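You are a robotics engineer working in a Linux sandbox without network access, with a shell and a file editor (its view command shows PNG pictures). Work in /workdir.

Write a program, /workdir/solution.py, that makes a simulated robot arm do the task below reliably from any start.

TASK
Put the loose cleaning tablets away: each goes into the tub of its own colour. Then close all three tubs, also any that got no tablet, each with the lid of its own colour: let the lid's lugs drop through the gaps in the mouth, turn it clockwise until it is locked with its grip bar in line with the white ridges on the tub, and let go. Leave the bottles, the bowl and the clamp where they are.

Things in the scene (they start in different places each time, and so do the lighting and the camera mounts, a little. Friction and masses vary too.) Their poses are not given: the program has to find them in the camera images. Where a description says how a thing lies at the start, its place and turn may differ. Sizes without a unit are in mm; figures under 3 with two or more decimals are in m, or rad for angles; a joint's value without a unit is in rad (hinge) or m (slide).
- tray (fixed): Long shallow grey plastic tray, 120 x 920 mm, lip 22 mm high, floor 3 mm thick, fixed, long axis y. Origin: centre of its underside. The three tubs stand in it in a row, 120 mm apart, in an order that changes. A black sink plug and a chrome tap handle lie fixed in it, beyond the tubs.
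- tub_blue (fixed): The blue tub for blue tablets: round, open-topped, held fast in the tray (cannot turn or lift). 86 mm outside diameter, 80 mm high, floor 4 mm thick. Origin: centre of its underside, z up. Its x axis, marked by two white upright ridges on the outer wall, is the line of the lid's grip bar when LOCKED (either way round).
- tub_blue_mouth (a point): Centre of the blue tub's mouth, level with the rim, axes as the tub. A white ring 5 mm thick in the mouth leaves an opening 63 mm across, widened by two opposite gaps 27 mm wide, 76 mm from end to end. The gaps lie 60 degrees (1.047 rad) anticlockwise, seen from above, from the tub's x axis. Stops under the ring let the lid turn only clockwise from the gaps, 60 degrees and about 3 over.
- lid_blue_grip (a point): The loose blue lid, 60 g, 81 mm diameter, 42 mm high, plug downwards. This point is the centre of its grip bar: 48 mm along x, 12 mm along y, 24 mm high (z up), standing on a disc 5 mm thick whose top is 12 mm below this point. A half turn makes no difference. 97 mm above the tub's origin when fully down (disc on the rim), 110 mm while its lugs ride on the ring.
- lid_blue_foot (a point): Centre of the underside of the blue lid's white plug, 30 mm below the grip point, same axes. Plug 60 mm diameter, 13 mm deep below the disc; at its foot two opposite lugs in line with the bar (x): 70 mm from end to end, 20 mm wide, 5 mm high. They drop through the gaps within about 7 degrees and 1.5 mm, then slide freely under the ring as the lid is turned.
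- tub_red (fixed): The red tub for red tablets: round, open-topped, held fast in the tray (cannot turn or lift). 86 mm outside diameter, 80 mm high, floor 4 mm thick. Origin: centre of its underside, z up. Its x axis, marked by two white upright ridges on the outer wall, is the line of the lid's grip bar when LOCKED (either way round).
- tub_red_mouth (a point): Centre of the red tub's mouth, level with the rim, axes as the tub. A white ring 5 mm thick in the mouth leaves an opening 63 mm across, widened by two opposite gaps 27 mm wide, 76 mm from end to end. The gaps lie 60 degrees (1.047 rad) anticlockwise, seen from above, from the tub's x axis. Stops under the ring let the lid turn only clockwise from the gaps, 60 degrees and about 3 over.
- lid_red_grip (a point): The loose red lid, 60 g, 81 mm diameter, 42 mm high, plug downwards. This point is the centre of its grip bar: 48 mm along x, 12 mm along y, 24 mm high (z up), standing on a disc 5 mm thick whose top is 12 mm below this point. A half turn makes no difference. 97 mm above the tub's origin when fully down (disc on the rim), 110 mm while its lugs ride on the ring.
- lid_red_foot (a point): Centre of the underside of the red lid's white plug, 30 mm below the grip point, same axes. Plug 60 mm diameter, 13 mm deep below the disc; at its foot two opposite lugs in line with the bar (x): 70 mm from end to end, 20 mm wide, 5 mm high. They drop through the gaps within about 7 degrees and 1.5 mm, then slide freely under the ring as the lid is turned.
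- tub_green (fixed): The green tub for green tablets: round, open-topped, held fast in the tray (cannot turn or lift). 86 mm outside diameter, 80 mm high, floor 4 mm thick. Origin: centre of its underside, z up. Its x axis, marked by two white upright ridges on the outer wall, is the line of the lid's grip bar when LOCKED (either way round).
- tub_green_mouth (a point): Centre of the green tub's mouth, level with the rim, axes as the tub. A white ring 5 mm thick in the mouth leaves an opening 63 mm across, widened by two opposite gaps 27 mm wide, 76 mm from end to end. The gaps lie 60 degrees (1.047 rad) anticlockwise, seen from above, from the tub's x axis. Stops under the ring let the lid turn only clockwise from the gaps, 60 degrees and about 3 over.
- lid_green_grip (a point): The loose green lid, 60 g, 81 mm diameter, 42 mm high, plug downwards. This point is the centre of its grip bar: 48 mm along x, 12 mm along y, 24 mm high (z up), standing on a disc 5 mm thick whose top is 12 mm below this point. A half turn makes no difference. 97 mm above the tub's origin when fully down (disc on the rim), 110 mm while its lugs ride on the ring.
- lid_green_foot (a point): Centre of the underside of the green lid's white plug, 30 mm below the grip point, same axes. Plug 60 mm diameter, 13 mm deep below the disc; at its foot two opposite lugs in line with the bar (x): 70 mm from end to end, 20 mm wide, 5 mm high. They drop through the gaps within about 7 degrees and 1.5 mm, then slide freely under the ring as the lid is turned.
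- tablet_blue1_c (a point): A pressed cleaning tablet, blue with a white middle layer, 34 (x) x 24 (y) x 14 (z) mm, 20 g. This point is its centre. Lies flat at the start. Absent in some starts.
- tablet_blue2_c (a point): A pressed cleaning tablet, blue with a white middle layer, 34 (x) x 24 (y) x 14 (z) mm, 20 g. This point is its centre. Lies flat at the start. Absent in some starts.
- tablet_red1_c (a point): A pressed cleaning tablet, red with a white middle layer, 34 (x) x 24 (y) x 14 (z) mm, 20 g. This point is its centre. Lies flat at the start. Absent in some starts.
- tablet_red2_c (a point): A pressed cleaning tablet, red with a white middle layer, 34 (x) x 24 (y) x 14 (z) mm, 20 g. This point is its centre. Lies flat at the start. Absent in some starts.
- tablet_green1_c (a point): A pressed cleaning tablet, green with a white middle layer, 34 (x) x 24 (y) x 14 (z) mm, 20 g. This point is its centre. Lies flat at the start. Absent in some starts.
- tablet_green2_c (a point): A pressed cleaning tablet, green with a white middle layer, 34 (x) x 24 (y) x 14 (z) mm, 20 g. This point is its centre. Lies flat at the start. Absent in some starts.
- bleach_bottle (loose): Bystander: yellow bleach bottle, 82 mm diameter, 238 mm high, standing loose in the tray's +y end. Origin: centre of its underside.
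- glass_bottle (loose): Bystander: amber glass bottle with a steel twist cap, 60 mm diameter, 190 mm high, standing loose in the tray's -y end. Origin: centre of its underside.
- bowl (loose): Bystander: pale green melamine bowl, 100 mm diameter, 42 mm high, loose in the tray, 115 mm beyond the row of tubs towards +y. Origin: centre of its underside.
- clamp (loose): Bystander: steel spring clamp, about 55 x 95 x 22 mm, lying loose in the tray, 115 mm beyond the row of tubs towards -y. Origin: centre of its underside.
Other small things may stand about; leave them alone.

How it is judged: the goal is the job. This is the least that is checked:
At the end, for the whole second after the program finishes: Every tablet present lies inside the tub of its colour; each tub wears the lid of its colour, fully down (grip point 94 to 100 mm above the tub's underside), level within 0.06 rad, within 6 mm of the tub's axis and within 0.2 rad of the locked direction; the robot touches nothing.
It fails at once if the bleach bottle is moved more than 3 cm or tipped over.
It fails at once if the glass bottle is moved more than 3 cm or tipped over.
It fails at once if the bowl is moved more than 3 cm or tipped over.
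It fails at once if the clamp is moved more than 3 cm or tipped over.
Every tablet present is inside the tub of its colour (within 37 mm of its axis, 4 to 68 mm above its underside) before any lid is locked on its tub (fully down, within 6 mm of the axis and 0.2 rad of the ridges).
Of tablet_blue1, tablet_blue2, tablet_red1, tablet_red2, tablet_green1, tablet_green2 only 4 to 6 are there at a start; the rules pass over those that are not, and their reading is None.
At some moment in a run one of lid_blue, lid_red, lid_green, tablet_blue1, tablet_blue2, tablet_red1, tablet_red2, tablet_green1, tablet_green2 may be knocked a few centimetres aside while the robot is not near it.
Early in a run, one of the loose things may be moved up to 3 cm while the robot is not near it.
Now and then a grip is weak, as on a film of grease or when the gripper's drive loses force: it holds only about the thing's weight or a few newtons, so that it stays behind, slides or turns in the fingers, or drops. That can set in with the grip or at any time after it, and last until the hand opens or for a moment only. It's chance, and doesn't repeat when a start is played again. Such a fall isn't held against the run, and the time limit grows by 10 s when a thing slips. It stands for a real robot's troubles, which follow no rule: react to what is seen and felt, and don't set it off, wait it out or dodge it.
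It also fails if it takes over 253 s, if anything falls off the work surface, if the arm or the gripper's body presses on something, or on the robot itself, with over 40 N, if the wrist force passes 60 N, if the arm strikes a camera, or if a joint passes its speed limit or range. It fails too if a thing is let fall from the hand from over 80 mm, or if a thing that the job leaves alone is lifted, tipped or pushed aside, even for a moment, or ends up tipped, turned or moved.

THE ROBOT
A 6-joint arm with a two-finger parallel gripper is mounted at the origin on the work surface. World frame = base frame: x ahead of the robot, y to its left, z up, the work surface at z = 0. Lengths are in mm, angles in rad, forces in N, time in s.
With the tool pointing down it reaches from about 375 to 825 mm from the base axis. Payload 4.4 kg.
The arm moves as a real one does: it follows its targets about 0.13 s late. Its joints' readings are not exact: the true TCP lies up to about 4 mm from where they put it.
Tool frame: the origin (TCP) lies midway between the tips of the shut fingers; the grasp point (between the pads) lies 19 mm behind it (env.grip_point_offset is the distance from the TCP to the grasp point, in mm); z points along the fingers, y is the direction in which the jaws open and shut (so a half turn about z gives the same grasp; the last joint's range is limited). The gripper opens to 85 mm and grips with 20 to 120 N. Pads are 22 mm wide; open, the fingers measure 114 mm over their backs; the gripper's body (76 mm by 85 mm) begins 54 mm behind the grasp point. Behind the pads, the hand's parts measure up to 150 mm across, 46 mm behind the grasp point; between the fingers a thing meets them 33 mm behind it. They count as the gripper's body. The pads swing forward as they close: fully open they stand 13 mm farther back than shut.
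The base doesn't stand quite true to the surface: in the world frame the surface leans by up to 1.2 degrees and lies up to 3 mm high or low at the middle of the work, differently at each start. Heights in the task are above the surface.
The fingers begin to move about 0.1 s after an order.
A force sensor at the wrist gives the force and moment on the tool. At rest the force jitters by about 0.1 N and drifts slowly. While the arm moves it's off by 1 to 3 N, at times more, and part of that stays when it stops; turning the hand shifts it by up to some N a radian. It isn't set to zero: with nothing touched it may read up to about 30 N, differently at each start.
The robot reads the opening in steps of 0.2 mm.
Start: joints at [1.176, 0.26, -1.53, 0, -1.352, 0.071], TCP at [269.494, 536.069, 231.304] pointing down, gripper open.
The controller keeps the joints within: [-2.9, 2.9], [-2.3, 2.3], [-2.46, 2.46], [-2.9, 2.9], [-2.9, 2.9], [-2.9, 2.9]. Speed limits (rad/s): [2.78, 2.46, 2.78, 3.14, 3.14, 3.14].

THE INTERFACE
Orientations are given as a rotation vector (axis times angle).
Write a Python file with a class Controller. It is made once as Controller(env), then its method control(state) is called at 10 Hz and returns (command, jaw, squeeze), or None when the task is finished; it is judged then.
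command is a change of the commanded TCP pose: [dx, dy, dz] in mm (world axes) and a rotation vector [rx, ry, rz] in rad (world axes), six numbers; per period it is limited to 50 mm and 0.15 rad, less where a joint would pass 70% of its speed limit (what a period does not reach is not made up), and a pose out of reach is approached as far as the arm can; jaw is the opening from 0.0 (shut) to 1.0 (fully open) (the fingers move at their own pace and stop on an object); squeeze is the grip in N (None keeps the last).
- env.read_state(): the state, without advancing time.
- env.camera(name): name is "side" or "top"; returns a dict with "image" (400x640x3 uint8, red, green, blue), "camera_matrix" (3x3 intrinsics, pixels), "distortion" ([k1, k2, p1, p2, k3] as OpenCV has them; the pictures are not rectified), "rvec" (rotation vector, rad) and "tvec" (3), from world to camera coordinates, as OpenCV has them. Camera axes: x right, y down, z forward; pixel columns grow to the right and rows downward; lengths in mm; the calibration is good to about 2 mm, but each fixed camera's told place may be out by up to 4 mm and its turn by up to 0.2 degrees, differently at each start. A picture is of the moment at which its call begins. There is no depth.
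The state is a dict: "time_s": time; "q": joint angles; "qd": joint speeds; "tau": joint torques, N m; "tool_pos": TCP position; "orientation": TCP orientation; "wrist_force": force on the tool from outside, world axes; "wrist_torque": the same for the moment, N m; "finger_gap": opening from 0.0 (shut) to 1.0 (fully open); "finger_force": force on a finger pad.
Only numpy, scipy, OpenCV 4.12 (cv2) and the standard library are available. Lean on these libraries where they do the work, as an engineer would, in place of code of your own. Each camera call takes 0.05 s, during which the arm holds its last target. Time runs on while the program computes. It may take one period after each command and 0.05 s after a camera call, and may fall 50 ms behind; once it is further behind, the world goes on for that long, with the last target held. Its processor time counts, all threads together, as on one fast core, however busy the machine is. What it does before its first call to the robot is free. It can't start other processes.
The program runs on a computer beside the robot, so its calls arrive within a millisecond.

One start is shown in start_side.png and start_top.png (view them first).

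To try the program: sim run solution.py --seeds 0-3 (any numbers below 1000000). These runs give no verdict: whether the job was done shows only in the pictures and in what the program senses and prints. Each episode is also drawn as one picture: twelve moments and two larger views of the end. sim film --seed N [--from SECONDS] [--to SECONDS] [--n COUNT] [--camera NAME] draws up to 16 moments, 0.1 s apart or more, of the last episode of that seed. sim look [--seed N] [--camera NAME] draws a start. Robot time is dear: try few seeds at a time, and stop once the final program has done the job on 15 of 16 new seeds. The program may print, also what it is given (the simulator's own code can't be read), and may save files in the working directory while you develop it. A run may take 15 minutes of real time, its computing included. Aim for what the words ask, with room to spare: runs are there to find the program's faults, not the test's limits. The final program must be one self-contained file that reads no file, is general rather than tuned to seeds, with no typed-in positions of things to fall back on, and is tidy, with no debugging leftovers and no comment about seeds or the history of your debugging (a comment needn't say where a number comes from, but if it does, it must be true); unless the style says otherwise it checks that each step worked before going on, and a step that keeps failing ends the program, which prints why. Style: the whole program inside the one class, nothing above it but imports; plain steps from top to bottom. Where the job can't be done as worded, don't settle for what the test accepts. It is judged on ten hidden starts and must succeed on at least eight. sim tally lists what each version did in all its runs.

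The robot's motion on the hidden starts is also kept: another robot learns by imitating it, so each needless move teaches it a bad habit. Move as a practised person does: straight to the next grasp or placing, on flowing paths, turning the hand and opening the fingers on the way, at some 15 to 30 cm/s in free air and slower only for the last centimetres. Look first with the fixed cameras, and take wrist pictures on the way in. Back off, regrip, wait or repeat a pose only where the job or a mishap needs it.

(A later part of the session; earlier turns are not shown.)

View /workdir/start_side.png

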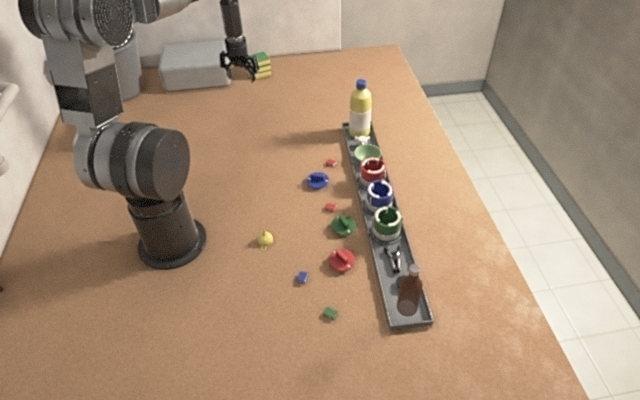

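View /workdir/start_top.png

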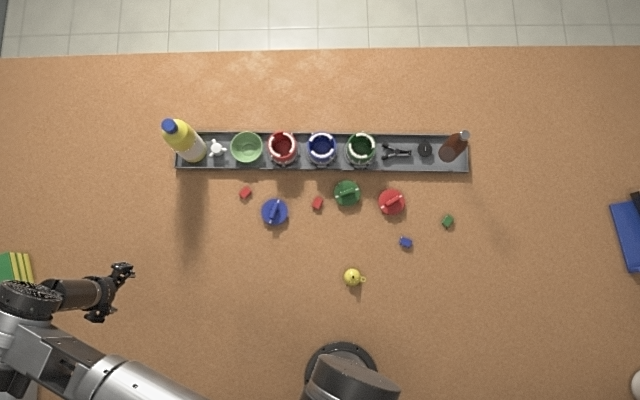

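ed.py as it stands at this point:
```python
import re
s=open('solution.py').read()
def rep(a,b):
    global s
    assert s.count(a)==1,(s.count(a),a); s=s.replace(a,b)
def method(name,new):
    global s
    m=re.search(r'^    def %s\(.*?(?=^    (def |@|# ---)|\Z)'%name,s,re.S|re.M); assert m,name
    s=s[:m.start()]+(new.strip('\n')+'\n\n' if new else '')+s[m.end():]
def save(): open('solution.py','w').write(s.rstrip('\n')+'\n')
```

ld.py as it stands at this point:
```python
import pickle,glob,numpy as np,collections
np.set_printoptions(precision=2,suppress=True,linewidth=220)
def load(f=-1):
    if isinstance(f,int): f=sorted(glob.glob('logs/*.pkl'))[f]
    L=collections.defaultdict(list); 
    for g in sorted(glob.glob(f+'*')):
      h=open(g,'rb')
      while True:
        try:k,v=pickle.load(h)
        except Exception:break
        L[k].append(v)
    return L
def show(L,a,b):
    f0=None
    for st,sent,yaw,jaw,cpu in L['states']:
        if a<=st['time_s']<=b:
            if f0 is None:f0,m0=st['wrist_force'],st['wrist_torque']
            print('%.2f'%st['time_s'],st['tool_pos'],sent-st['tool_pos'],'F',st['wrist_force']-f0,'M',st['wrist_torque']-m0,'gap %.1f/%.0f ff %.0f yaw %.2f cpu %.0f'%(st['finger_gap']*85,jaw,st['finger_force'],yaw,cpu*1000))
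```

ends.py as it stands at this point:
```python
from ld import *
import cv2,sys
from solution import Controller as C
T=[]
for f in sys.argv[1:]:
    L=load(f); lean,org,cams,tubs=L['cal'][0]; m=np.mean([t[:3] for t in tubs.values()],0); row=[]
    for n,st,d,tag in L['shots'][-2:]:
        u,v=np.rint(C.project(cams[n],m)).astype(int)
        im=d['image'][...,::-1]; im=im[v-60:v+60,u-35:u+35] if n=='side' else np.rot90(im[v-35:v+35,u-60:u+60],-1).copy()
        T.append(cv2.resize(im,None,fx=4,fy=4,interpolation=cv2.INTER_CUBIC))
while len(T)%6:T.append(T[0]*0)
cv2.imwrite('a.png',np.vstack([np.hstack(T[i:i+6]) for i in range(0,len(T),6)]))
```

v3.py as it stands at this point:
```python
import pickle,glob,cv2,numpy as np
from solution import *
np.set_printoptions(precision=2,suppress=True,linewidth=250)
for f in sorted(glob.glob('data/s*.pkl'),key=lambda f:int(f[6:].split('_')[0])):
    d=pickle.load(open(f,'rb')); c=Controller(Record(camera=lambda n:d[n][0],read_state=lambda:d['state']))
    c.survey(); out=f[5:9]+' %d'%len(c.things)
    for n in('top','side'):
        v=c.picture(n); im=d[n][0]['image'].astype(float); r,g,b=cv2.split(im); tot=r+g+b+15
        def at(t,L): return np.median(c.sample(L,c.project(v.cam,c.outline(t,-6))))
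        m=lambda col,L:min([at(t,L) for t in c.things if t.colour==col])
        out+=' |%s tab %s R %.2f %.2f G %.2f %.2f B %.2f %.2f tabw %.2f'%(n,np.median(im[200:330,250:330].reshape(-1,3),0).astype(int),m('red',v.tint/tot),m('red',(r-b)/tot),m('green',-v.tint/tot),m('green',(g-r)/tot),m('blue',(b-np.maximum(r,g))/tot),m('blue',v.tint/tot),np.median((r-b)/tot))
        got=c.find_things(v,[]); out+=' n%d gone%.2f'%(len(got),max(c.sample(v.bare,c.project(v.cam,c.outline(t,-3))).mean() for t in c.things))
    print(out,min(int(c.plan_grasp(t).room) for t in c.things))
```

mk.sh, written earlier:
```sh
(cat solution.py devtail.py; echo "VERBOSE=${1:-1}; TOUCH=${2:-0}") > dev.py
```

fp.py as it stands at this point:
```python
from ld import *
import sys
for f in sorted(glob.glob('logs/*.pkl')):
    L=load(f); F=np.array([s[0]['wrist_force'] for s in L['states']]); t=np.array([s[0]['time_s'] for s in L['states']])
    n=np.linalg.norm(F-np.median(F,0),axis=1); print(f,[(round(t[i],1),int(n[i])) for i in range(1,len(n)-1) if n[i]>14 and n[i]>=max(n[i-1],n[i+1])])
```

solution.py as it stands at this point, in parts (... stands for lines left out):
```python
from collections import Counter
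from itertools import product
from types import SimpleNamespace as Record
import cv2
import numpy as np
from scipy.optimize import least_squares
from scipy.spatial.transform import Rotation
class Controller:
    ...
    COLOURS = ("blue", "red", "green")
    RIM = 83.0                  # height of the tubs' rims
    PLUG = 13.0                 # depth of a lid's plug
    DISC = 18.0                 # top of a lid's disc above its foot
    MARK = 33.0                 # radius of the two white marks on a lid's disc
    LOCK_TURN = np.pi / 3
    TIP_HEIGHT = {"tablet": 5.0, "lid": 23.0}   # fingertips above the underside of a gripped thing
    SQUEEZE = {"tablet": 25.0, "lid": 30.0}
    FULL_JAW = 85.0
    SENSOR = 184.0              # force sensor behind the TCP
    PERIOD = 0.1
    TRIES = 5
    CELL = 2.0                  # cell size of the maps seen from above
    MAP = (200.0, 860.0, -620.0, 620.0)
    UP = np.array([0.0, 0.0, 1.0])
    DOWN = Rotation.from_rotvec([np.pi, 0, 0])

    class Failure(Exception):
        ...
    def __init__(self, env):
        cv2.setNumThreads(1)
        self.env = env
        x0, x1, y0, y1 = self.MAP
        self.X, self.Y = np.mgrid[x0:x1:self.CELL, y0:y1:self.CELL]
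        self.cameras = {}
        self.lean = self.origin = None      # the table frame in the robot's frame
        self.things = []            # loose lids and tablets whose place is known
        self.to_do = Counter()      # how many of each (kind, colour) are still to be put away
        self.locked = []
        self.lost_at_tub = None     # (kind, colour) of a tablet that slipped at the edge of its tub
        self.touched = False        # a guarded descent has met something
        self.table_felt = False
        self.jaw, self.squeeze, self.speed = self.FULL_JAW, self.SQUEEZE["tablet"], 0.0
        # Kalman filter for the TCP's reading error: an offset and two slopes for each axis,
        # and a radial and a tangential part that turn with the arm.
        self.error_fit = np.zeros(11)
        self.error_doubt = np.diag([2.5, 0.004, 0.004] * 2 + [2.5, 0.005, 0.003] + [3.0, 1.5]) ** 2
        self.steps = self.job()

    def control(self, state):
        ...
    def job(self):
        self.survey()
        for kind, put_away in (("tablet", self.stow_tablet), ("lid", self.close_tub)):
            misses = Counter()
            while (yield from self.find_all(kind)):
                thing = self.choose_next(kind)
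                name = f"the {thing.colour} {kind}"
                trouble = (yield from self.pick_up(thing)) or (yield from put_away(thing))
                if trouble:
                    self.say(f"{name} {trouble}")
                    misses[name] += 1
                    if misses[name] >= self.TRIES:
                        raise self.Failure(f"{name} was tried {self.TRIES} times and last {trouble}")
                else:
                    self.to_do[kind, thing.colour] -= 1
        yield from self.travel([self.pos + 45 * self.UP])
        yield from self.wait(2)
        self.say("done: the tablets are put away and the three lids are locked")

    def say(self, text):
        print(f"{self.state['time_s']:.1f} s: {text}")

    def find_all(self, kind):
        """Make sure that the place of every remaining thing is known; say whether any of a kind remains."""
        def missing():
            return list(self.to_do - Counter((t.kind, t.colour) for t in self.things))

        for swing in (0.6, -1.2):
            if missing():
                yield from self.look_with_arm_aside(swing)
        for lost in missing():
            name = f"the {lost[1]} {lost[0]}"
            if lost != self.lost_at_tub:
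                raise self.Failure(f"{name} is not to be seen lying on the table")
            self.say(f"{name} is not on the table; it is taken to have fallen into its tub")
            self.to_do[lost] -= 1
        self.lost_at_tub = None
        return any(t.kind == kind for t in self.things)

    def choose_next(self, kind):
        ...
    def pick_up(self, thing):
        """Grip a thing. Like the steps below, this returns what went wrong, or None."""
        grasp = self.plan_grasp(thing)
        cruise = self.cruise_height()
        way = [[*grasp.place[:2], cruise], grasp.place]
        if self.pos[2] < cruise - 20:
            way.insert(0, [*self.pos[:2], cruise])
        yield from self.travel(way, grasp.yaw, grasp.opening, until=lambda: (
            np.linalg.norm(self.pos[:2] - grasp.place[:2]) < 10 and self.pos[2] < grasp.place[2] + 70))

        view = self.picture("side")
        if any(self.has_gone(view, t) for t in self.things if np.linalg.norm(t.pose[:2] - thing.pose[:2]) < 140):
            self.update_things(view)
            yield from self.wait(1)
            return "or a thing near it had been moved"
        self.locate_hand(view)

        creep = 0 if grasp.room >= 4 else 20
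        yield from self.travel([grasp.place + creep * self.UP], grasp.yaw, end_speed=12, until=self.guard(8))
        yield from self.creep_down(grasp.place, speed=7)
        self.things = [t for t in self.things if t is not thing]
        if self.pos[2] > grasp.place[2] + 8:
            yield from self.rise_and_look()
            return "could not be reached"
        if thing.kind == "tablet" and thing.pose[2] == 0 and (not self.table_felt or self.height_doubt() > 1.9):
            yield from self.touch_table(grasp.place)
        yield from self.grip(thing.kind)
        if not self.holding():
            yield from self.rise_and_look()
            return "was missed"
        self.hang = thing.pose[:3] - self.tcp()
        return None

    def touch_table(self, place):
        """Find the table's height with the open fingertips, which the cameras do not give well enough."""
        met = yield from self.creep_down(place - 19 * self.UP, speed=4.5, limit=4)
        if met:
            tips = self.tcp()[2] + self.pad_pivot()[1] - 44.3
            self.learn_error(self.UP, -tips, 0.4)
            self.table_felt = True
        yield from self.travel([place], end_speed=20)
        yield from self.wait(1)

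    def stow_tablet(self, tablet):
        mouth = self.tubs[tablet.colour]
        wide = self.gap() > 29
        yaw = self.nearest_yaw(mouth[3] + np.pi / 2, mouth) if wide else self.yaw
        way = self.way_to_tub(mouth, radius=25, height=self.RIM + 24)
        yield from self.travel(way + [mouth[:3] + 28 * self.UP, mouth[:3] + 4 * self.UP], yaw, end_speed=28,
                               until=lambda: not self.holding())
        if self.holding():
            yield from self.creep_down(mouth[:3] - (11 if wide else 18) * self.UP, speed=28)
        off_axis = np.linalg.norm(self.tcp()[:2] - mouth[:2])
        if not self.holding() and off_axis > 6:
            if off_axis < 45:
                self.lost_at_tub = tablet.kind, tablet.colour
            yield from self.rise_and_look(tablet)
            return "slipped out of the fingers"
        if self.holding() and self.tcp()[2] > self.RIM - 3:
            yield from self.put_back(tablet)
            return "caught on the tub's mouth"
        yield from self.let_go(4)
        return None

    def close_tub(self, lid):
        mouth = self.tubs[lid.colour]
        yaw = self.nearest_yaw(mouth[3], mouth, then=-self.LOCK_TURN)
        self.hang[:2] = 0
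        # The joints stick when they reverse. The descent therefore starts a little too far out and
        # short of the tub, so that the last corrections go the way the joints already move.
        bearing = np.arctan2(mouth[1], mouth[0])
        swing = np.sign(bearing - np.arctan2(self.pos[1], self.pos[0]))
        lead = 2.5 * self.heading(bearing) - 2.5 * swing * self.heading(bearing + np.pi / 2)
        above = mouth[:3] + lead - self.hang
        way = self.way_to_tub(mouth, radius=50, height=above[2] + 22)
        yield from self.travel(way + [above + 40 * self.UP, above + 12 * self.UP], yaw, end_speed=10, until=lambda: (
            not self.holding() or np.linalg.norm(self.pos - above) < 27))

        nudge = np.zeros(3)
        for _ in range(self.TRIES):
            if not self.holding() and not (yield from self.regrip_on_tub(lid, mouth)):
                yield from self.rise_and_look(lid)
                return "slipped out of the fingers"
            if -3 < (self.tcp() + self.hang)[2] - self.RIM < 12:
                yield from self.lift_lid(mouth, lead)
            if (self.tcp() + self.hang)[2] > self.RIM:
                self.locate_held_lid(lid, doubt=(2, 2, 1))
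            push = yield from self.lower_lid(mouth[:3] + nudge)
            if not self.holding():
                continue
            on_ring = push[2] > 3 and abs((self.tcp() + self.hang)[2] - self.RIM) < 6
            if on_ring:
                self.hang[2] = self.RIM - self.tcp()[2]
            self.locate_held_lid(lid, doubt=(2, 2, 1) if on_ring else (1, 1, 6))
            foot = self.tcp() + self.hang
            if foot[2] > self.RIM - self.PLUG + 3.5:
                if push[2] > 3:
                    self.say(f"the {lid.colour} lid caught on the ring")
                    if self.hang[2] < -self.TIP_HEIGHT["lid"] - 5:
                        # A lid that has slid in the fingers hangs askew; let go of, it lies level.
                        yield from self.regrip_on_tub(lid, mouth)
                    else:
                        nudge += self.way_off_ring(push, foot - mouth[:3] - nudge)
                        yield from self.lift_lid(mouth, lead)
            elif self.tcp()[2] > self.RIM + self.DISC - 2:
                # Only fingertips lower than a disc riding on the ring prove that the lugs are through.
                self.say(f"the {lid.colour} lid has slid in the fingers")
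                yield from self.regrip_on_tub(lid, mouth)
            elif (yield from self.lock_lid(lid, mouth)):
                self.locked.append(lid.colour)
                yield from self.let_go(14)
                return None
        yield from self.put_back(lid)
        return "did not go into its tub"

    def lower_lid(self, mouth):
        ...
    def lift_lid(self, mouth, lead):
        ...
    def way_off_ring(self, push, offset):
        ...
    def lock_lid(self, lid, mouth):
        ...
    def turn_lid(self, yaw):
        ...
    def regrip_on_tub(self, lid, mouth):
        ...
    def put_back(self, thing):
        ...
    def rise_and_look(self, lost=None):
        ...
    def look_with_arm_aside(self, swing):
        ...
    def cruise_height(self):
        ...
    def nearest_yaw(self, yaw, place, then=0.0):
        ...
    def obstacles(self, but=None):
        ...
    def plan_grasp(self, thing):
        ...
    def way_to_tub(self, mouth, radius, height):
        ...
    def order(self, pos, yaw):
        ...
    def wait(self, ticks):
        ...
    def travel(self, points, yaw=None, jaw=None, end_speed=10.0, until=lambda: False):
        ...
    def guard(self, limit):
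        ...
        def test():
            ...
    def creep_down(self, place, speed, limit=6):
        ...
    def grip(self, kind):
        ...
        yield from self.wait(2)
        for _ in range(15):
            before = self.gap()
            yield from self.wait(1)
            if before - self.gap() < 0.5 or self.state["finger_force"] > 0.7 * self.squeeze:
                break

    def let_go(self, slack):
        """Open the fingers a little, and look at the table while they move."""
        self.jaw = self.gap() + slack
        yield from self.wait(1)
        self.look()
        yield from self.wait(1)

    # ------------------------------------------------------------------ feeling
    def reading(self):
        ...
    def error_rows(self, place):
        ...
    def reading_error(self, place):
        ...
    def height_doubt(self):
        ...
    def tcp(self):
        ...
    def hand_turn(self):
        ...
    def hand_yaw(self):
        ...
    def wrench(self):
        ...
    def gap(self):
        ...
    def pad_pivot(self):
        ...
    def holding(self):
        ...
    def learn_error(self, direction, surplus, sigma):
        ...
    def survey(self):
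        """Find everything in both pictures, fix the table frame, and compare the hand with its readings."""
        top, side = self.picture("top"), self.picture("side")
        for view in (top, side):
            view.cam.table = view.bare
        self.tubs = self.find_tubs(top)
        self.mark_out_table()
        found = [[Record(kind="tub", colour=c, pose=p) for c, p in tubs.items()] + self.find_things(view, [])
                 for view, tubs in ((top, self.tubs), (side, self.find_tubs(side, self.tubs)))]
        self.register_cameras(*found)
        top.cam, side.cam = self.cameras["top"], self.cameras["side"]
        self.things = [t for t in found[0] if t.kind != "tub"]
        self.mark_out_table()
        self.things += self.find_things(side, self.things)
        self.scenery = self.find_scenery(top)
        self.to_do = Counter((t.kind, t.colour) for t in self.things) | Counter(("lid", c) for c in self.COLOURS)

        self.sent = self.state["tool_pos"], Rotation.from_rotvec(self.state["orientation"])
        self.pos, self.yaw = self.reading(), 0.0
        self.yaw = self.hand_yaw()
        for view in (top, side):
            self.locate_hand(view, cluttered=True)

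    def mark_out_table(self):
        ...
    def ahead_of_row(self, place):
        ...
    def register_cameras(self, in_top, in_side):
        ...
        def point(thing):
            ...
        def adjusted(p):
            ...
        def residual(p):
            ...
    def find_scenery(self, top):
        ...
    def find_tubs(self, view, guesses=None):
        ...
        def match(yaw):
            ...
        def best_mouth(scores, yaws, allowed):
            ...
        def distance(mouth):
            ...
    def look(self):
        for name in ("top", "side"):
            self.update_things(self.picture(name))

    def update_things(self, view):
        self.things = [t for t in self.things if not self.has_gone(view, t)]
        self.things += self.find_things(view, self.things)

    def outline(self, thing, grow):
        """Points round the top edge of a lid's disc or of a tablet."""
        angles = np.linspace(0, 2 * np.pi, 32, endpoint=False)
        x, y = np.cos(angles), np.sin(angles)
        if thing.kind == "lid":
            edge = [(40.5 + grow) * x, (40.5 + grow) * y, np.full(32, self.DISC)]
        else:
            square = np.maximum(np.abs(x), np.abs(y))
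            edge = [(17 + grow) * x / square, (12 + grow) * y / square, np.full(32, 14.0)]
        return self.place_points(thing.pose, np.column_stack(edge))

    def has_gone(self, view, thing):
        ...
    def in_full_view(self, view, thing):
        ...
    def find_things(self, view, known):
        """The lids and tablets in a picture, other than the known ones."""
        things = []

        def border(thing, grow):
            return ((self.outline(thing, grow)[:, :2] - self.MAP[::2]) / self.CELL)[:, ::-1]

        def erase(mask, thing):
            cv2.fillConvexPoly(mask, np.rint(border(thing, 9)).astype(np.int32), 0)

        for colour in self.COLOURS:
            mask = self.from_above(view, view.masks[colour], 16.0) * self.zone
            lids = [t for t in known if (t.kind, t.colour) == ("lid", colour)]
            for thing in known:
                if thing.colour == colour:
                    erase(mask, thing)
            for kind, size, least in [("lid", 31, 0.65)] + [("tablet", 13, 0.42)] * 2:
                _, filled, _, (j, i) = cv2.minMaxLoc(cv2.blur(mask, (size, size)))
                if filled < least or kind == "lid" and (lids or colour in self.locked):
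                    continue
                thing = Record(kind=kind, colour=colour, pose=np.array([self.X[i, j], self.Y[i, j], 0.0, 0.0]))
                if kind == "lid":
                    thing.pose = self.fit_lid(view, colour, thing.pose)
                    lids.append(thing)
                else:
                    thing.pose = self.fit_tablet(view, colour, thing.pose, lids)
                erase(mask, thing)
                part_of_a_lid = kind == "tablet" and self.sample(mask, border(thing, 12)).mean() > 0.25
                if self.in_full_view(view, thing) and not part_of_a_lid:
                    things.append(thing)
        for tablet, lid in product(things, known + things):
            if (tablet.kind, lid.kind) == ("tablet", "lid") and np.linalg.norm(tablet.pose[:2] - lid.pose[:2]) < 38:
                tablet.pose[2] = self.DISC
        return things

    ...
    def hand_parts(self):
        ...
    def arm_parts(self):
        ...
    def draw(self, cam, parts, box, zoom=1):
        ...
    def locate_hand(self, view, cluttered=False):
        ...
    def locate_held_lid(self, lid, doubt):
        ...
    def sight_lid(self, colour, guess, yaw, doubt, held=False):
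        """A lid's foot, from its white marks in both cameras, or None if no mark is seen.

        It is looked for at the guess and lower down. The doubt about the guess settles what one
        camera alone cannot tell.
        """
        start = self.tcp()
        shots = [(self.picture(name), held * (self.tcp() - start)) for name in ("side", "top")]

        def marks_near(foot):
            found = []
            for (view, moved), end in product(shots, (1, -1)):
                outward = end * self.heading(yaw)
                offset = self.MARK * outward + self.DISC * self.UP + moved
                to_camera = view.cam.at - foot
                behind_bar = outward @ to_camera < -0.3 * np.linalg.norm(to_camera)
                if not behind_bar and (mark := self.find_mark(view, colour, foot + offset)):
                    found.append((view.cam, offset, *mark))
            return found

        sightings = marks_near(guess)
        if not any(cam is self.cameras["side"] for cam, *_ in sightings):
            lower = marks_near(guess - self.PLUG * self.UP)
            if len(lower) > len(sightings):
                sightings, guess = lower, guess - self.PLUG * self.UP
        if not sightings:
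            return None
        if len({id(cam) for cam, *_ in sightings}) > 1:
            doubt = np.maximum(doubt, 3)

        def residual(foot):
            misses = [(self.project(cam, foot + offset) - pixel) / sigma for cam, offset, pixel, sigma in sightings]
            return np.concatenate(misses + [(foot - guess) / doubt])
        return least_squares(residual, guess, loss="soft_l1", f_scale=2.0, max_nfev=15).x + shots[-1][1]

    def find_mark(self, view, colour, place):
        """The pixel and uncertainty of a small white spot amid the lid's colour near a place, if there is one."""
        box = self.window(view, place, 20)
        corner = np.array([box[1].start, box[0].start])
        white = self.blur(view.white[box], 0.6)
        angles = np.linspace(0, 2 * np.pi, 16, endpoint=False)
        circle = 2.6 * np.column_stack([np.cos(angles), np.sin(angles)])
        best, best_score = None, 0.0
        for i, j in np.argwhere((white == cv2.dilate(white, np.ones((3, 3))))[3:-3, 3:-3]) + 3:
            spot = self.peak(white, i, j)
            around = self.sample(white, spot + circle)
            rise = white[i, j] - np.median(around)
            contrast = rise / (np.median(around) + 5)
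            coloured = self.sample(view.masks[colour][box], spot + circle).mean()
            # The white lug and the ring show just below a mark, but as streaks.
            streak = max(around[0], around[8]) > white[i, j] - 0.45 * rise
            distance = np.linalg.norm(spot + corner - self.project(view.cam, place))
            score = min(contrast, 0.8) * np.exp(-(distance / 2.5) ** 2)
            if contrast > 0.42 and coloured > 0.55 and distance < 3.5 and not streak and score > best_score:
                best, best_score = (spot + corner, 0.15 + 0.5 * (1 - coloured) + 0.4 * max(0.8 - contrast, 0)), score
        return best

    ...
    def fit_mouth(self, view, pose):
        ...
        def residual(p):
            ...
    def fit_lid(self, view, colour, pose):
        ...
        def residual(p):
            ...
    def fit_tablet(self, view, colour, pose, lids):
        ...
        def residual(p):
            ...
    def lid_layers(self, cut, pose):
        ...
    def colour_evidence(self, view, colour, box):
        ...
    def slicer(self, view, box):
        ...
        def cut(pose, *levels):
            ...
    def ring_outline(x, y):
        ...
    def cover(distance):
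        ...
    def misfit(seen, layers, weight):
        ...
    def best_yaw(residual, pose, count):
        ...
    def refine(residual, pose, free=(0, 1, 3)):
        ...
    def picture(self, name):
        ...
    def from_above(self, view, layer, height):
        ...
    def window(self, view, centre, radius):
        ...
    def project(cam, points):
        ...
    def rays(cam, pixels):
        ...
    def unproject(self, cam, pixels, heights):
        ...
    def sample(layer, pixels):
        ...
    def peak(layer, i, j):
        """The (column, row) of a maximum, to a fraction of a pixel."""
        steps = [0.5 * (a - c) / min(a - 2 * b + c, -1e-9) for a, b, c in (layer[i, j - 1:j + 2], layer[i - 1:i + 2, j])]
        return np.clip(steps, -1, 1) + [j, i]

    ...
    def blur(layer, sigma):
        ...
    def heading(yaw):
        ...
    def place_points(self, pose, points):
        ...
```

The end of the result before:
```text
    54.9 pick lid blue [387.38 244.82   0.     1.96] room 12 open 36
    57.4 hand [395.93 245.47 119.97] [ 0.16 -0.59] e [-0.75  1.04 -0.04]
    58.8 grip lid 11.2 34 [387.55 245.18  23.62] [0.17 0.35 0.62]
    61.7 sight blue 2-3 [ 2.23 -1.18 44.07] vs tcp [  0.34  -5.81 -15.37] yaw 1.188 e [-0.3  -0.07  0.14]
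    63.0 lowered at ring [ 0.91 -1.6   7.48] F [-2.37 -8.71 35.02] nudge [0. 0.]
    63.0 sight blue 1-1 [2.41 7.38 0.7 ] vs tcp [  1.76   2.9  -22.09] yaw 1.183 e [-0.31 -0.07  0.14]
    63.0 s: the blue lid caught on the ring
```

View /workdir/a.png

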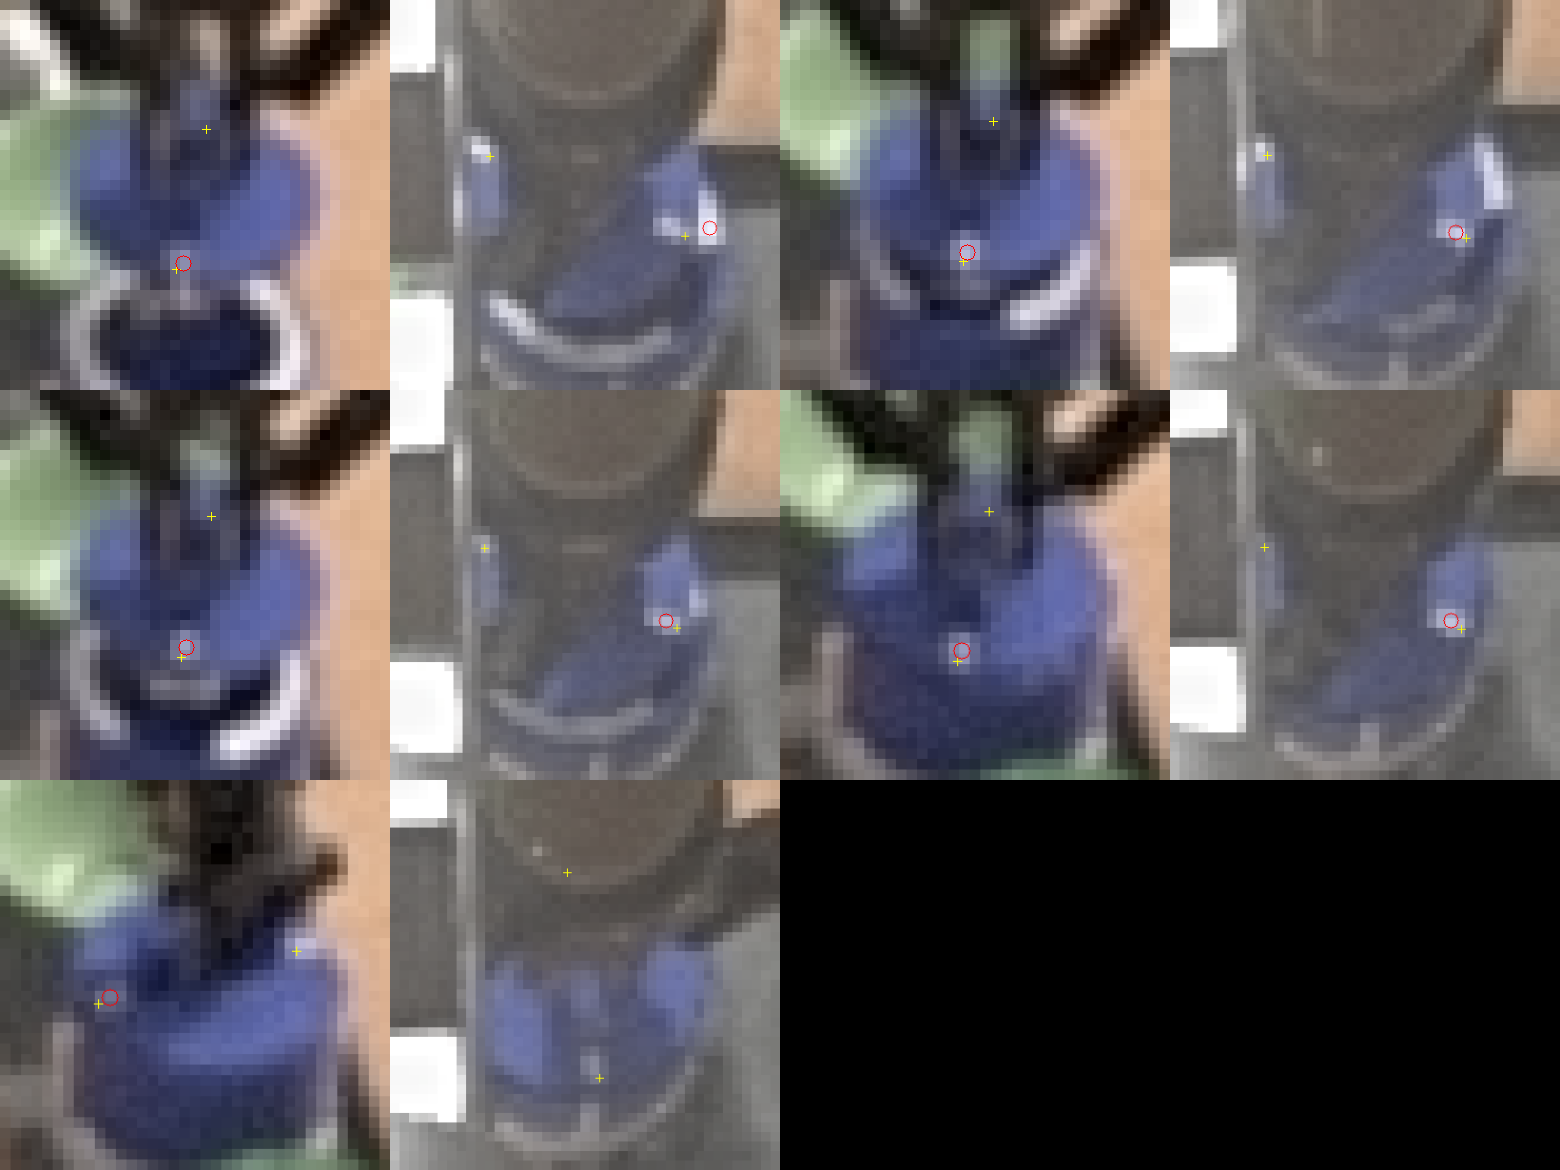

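```bash
cd /workdir && cp solution.py sol_c.py && cat > e12.py <<'E'
from ed import *
rep('''            # The white lug and the ring show just below a mark, but as streaks.
            streak = max(around[0], around[8]) > white[i, j] - 0.45 * rise
''','''            # The ring and the lugs are white too, but show as streaks. From the side a lug lies just below a mark.
            beside = around if view.cam is self.cameras["top"] else around[::8]
            streak = beside.max() > white[i, j] - 0.45 * rise
''')
rep('''        if len({id(cam) for cam, *_ in sightings}) > 1:
            doubt = np.maximum(doubt, 3)

        def residual(foot):
            misses = [(self.project(cam, foot + offset) - pixel) / sigma for cam, offset, pixel, sigma in sightings]
            return np.concatenate(misses + [(foot - guess) / doubt])
        return least_squares(residual, guess, loss="soft_l1", f_scale=2.0, max_nfev=15).x + shots[-1][1]
''','''
        def fit(marks):
            spread = np.maximum(doubt, 3) if len({id(cam) for cam, *_ in marks}) > 1 else doubt

            def residual(foot):
                misses = [(self.project(cam, foot + offset) - pixel) / sigma for cam, offset, pixel, sigma in marks]
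                return np.concatenate(misses + [(foot - guess) / spread])
            return least_squares(residual, guess, loss="soft_l1", f_scale=2.0, max_nfev=15).x

        foot = fit(sightings)
        if held and (foot - start)[2] > 3.5 - self.TIP_HEIGHT["lid"]:
            # A lid does not slide upwards in the fingers, so one of the marks is false.
            foot = fit(sightings[:1])
        return foot + shots[-1][1]
''')
save()
E
python3 e12.py; cat > m6.py <<'E'
from ld import *
import solution,sol_c
from solution import Record
for f in sorted(glob.glob('logs/*.pkl'))+sorted(glob.glob('oldlogs/22[23]*.pkl')):
    L=load(f); S=L['shots']; cur={}; C=[]
    for M in (sol_c,solution):
        c=M.Controller(Record(camera=lambda n:cur[n],read_state=lambda:cur['st'])); cur.update(top=S[0][2],side=S[1][2],st=S[0][1]); c.survey(); C.append(c)
    for t,a in L['notes']:
        if a[0]=='sight' and a[5] is not None:
            for nm in('top','side'):
                n,st,d,tag=min([s for s in S if s[0]==nm],key=lambda s:abs(s[1]['time_s']-t)); cur[n]=d;cur['st']=st
            R=[]
            for c in C:
                c.state=st; c.error_fit[:]=0; c.error_fit[[0,3,6]]=a[9]; R.append(c.sight_lid(a[1],c.tcp()-23*c.UP,a[7],(2,2,1),held=True))
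                R[-1]=np.full(3,99.) if R[-1] is None else R[-1]-c.tcp()
            if np.abs(R[0]-R[1]).max()>.5: print(f,'%.1f'%t,a[2],*R)
E
python3 m6.py; python3 ends.py logs/*.pkl
```

View /workdir/a.png

```text
logs/223631_31938.pkl 34.2 2-1 [  2.69  -0.07 -21.97] [  1.11   0.38 -22.85]
logs/223632_31942.pkl 61.7 2-3 [  0.31  -7.12 -13.96] [  2.24   1.4  -22.51]
oldlogs/223128_20909.pkl 95.9 111 [  1.75  -2.08 -25.76] [  1.18  -2.09 -25.79]
oldlogs/223128_20909.pkl 98.0 1-1 [  3.89  -3.   -33.17] [  1.25 -12.04 -23.95]
```

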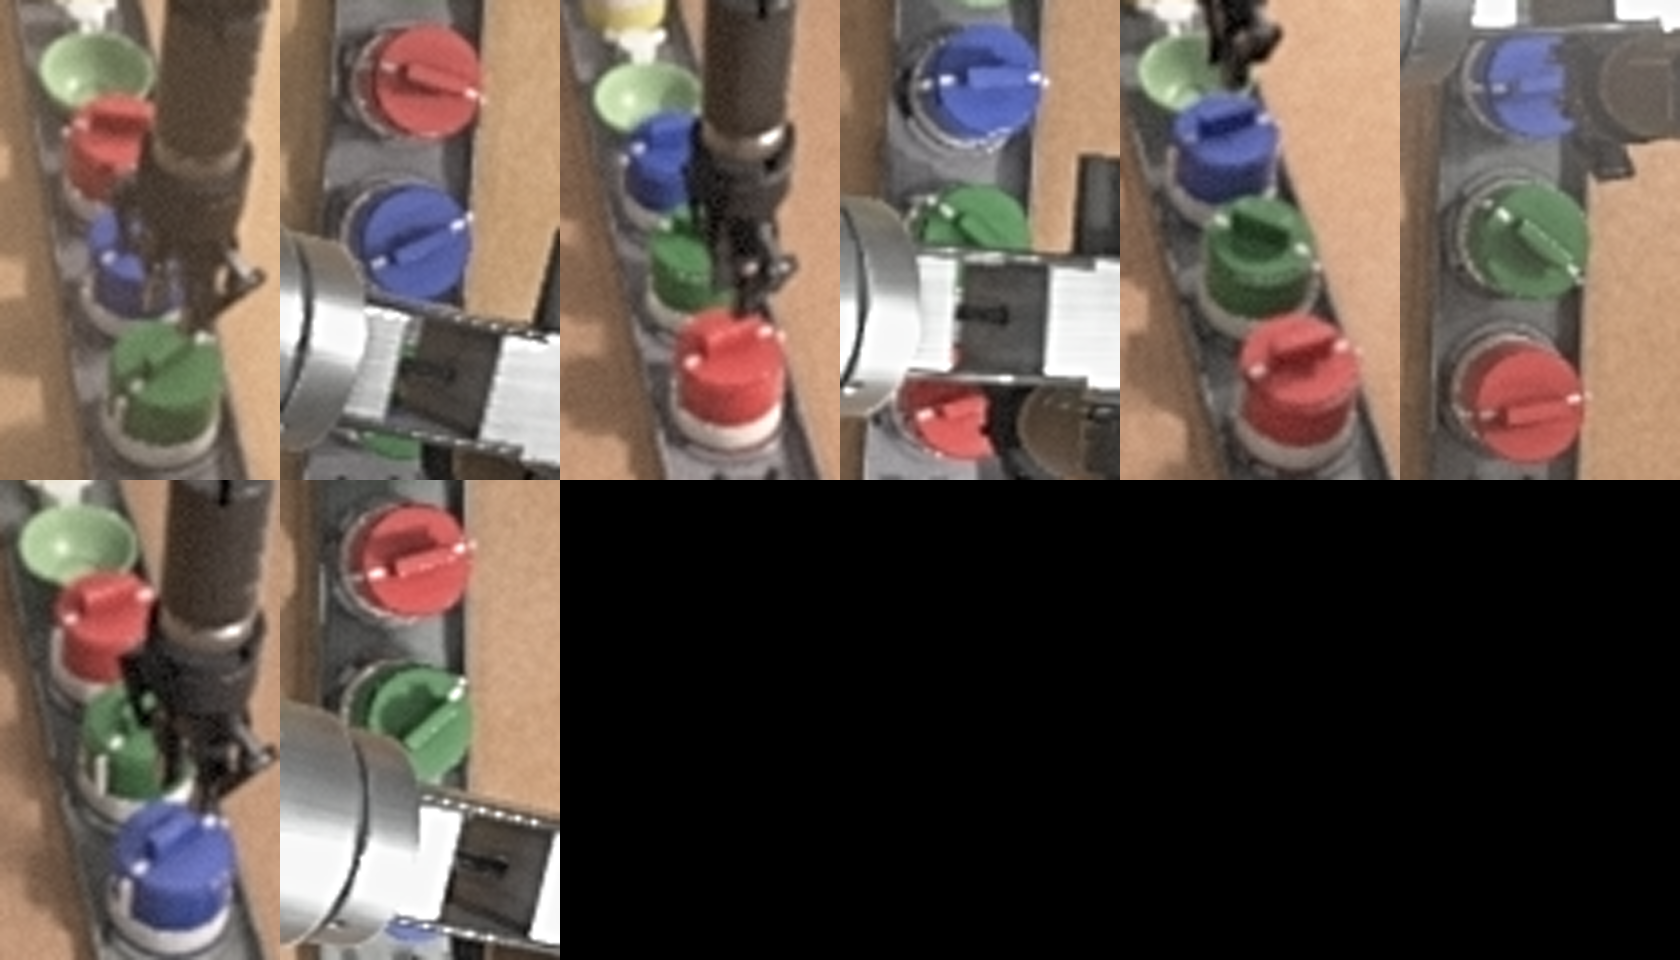

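```bash
cd /workdir && cat > e13.py <<'E'
from ed import *
rep("self.height_doubt() > 1.9","self.height_doubt() > 2.3")
rep('''            tips = self.tcp()[2] + self.pad_pivot()[1] - 44.3
''','''            tips = self.tcp()[2] + self.pad_pivot()[1] - self.FINGER
''')
rep('''    FULL_JAW = 85.0
''','''    FULL_JAW = 85.0
    FINGER = 44.3               # from a pad's pivot to the fingertip
''')
rep('''        steps = [0.5 * (a - c) / min(a - 2 * b + c, -1e-9) for a, b, c in (layer[i, j - 1:j + 2], layer[i - 1:i + 2, j])]
''','''        lines = layer[i, j - 1:j + 2], layer[i - 1:i + 2, j]
        steps = [0.5 * (a - c) / min(a - 2 * b + c, -1e-9) for a, b, c in lines]
''')
save()
E
python3 e13.py; awk 'length>120{print FILENAME": "FNR}' solution.py; python3 -m pyflakes solution.py 2>&1 | head; sim run solution.py --seeds 200-203
```

```text
seed 200: ran (86.87 s, 0.52 s of it while the program computed)
  peaks (forces smoothed over 0.04 s; joint_speed as a share of its limit): {'wrist_N': 15.69, 'joint_speed': 0.48}
  printed:
    22.4 s: the blue tablet slipped out of the fingers
    55.5 s: the red lid slipped out of the fingers
    85.6 s: done: the tablets are put away and the three lids are locked
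seed 201: ran (72.11 s, 1.11 s of it while the program computed)
  peaks (forces smoothed over 0.04 s; joint_speed as a share of its limit): {'wrist_N': 14.54, 'joint_speed': 0.48}
  printed:
    70.8 s: done: the tablets are put away and the three lids are locked
seed 202: stopped at 40.06 s: the force at the wrist passed 60 N (40.06 s, 1.12 s of it while the program computed)
  peaks (forces smoothed over 0.04 s; joint_speed as a share of its limit): {'wrist_N': 64.38, 'joint_speed': 0.54}
seed 203: ran (75.23 s, 1.02 s of it while the program computed)
  peaks (forces smoothed over 0.04 s; joint_speed as a share of its limit): {'wrist_N': 22.23, 'joint_speed': 0.5}
  printed:
    46.9 s: the blue lid has slid in the fingers
    73.9 s: done: the tablets are put away and the three lids are locked
seed 200 drawn, picture: /workdir/pics/film_62_200.png
seed 201 drawn, picture: /workdir/pics/film_62_201.png
seed 202 drawn, picture: /workdir/pics/film_62_202.png
seed 203 drawn, picture: /workdir/pics/film_62_203.png
4 run
```

```bash
cd /workdir && sim film --seed 202 --from 37 --to 40.1 --n 12 --camera side; sh mk.sh 1 0; mv logs/* oldlogs/; sim run dev.py --seeds 202
```

View /workdir/pics/film_62_202.png

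```text
picture: /workdir/pics/part_0_202.png
seed 202: stopped at 39.50 s: the force at the wrist passed 60 N (39.5 s, 0.55 s of it while the program computed)
  peaks (forces smoothed over 0.04 s; joint_speed as a share of its limit): {'wrist_N': 64.84, 'joint_speed': 0.54}
  printed:
    logs/224248_29358.pkl
    0.1 hand [268.72 536.51 228.  ] [ 3.23 -1.35] e [2.94 1.92 0.32]
    0.1 hand [268.72 536.51 228.  ] [ 0.17 -0.2 ] e [3.02 1.88 0.5 ]
    0.1 survey [('lb', [421.0, 80.0]), ('tb', [521.0, 330.0]), ('tb', [480.0, -318.0]), ('lr', [434.0, 212.0]), ('tr', [479.0, -200.0]), ('tr', [547.0, 175.0]), ('lg', [344.0, -299.0]), ('tg', [462.0, -42.0])]
    0.1 pick tablet blue [520.75 330.22   0.     2.79] room 12 open 48
    2.5 hand [510.82 330.79  93.42] [ 0.61 -3.87] e [3.46 1.97 1.98]
    6.2 touch [0.5] [3.42 1.63 2.48]
    6.5 grip tablet 23.0 28 [520.17 329.97   4.58] [-0.58 -0.25 -0.42]
    10.0 pick tablet red [547.03 174.59   0.     2.68] room 12 open 48
    11.4 hand [554.52 171.18  97.39] [ 1.61 -0.13] e [4.34 1.28 2.55]
    12.8 grip tablet 23.0 28 [546.96 174.67   5.1 ] [-0.07  0.08  0.1 ]
    16.1 pick tablet green [461.89 -42.03   0.    -0.15] room 12 open 48
    17.6 hand [472.12 -43.88  98.09] [-0.15 -0.22] e [4.38 0.56 2.31]
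    19.0 grip tablet 23.0 28 [461.97 -42.15   5.46] [ 0.09 -0.12  0.46]
    22.5 pick tablet red [ 478.81 -199.88    0.      1.4 ] room 12 open 48
    24.9 hand [ 484.01 -194.93   99.88] [-0.52  4.04] e [ 3.63 -1.91  1.85]
    26.2 grip tablet 23.0 28 [ 478.73 -199.57    5.23] [-0.08  0.31  0.23]
    29.6 pick tablet blue [ 479.7  -318.48    0.     -0.07] room 12 open 48
    31.6 hand [ 484.53 -311.34   96.31] [-0.2  -2.06] e [ 3.33 -1.56  1.87]
    33.0 grip tablet 22.8 28 [ 479.78 -318.16    5.41] [0.08 0.32 0.41]
    36.8 gone [] new [('tr', [436.9, 283.1, 0.0, 2.3])]
    36.9 gone [('lr', [434.1, 212.3, 0.0, 2.8])] new [('lr', [421.0, 270.5, 0.0, 2.8])]
    37.0 pick tablet red [436.85 283.05   0.     2.25] room -14 open 48
    39.0 hand [442.47 281.52  96.96] [-0.35  0.49] e [3.9  1.13 2.18]
seed 202 drawn, picture: /workdir/pics/film_63_202.png
1 run
```

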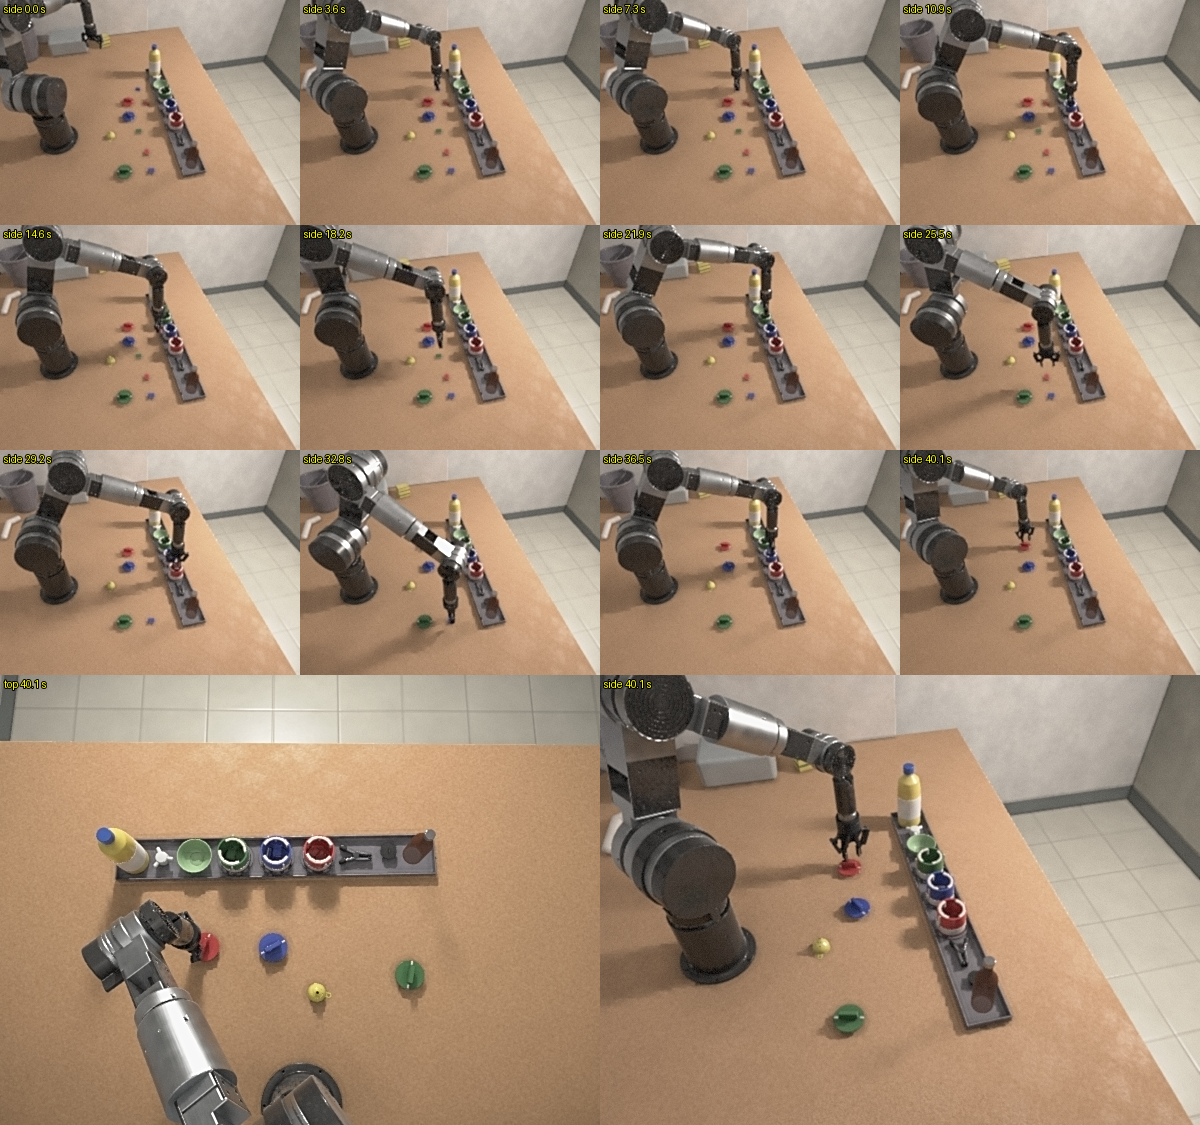

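```bash
cd /workdir && cat > e14.py <<'E'
from ed import *
rep('''        self.to_do = Counter()      # how many of each (kind, colour) are still to be put away
''','''        # How many of each (kind, colour) are still to be put away; before the first look, how many at most.
        self.to_do = Counter(product(("lid", "tablet", "tablet"), self.COLOURS))
''')
rep('''                else:
                    self.to_do[kind, thing.colour] -= 1
''','')
rep('''        def missing():
            return list(self.to_do - Counter((t.kind, t.colour) for t in self.things))

        for swing in (0.6, -1.2):
            if missing():
''','''        for swing in (0.6, -1.2):
            if self.missing(self.things):
''')
rep("for lost in missing():","for lost in self.missing(self.things):")
rep("self.let_go(4)","self.let_go(tablet, slack=4)")
rep("self.let_go(14)","self.let_go(lid, slack=14)")
rep('''    def let_go(self, slack):
        """Open the fingers a little, and look at the table while they move."""
''','''    def let_go(self, thing, slack):
        """Open the fingers a little from a thing that is in its place, and look at the table while they move."""
        self.to_do[thing.kind, thing.colour] -= 1
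''')
rep('''        self.to_do = Counter((t.kind, t.colour) for t in self.things) | Counter(("lid", c) for c in self.COLOURS)
''','''        self.to_do -= Counter({key: n for key, n in self.missing(self.things).items() if key[0] == "tablet"})
''')
rep('''    def outline(self, thing, grow):''','''    def missing(self, known):
        return self.to_do - Counter((t.kind, t.colour) for t in known)

    def outline(self, thing, grow):''')
rep('''        """The lids and tablets in a picture, other than the known ones."""
        things = []
''','''        """Those lids and tablets in a picture that are missing among the known ones."""
        things, wanted = [], self.missing(known)
''')
rep('''            for kind, size, least in [("lid", 31, 0.65)] + [("tablet", 13, 0.42)] * 2:
''','''            for kind, size, least in ([("lid", 31, 0.65)] * wanted["lid", colour]
                                      + [("tablet", 13, 0.42)] * wanted["tablet", colour]):
''')
rep('''                if filled < least or kind == "lid" and (lids or colour in self.locked):
''','''                if filled < least:
''')
rep('''        creep = 0 if grasp.room >= 4 else 20
''','''        creep = 0 if grasp.room >= 4 else 20 if grasp.room >= 0 else 45
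''')
save()
E
python3 e14.py; python3 v3.py | awk '{print $2}' | xargs; sed -i 's/if t.kind==.lid.: c.locked.append(t.colour)//' v6.py; sed -n 62,100p solution.py
```

```text
7 7 8 8 7 9 8 7 8 9 8 8 8 9 9 8 7 8 9 7 7 7 8 7 9 8 7 9 7 8 8 7 8 9 8 8 8 7 8 8
        self.state = state
        try:
            return next(self.steps, None)
        except self.Failure as why:
            self.say(f"stopped: {why}")
            return None

    # ------------------------------------------------------------------ the job

    def job(self):
        self.survey()
        for kind, put_away in (("tablet", self.stow_tablet), ("lid", self.close_tub)):
            misses = Counter()
            while (yield from self.find_all(kind)):
                thing = self.choose_next(kind)
                name = f"the {thing.colour} {kind}"
                trouble = (yield from self.pick_up(thing)) or (yield from put_away(thing))
                if trouble:
                    self.say(f"{name} {trouble}")
                    misses[name] += 1
                    if misses[name] >= self.TRIES:
                        raise self.Failure(f"{name} was tried {self.TRIES} times and last {trouble}")
        yield from self.travel([self.pos + 45 * self.UP])
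        yield from self.wait(2)
        self.say("done: the tablets are put away and the three lids are locked")

    def say(self, text):
        print(f"{self.state['time_s']:.1f} s: {text}")

    def find_all(self, kind):
        """Make sure that the place of every remaining thing is known; say whether any of a kind remains."""
        for swing in (0.6, -1.2):
            if self.missing(self.things):
                yield from self.look_with_arm_aside(swing)
        for lost in self.missing(self.things):
            name = f"the {lost[1]} {lost[0]}"
            if lost != self.lost_at_tub:
                raise self.Failure(f"{name} is not to be seen lying on the table")
            self.say(f"{name} is not on the table; it is taken to have fallen into its tub")
```

```bash
cd /workdir && cat > e15.py <<'E'
from ed import *
rep('''        off_axis = np.linalg.norm(self.tcp()[:2] - mouth[:2])
        if not self.holding() and off_axis > 6:
            if off_axis < 45:
''','''        off_axis = np.linalg.norm(self.tcp()[:2] - mouth[:2])
        if not self.holding() and (off_axis > 6 or self.tcp()[2] > self.RIM + 10):
            if off_axis < 45:
''')
save()
E
python3 e15.py; sim run solution.py --seeds 202,204,205,206
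```

```text
seed 202: ran (77.35 s, 0.8 s of it while the program computed)
  peaks (forces smoothed over 0.04 s; joint_speed as a share of its limit): {'wrist_N': 21.24, 'joint_speed': 0.56}
  printed:
    35.2 s: the blue tablet slipped out of the fingers
    76.0 s: done: the tablets are put away and the three lids are locked
seed 204: ran (71.98 s, 0.83 s of it while the program computed)
  peaks (forces smoothed over 0.04 s; joint_speed as a share of its limit): {'wrist_N': 15.41, 'joint_speed': 0.53}
  printed:
    41.1 s: the red lid slipped out of the fingers
    70.7 s: done: the tablets are put away and the three lids are locked
seed 205: ran (74.55 s, 0.95 s of it while the program computed)
  peaks (forces smoothed over 0.04 s; joint_speed as a share of its limit): {'wrist_N': 22.69, 'joint_speed': 0.49}
  printed:
    44.5 s: the blue lid caught on the ring
    73.2 s: done: the tablets are put away and the three lids are locked
seed 206: ran (73.79 s, 0.99 s of it while the program computed)
  peaks (forces smoothed over 0.04 s; joint_speed as a share of its limit): {'wrist_N': 21.29, 'joint_speed': 0.54}
  printed:
    60.9 s: the red lid slipped out of the fingers
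    72.5 s: done: the tablets are put away and the three lids are locked
seed 202 drawn, picture: /workdir/pics/film_67_202.png
seed 204 drawn, picture: /workdir/pics/film_67_204.png
seed 205 drawn, picture: /workdir/pics/film_67_205.png
seed 206 drawn, picture: /workdir/pics/film_67_206.png
4 run
```

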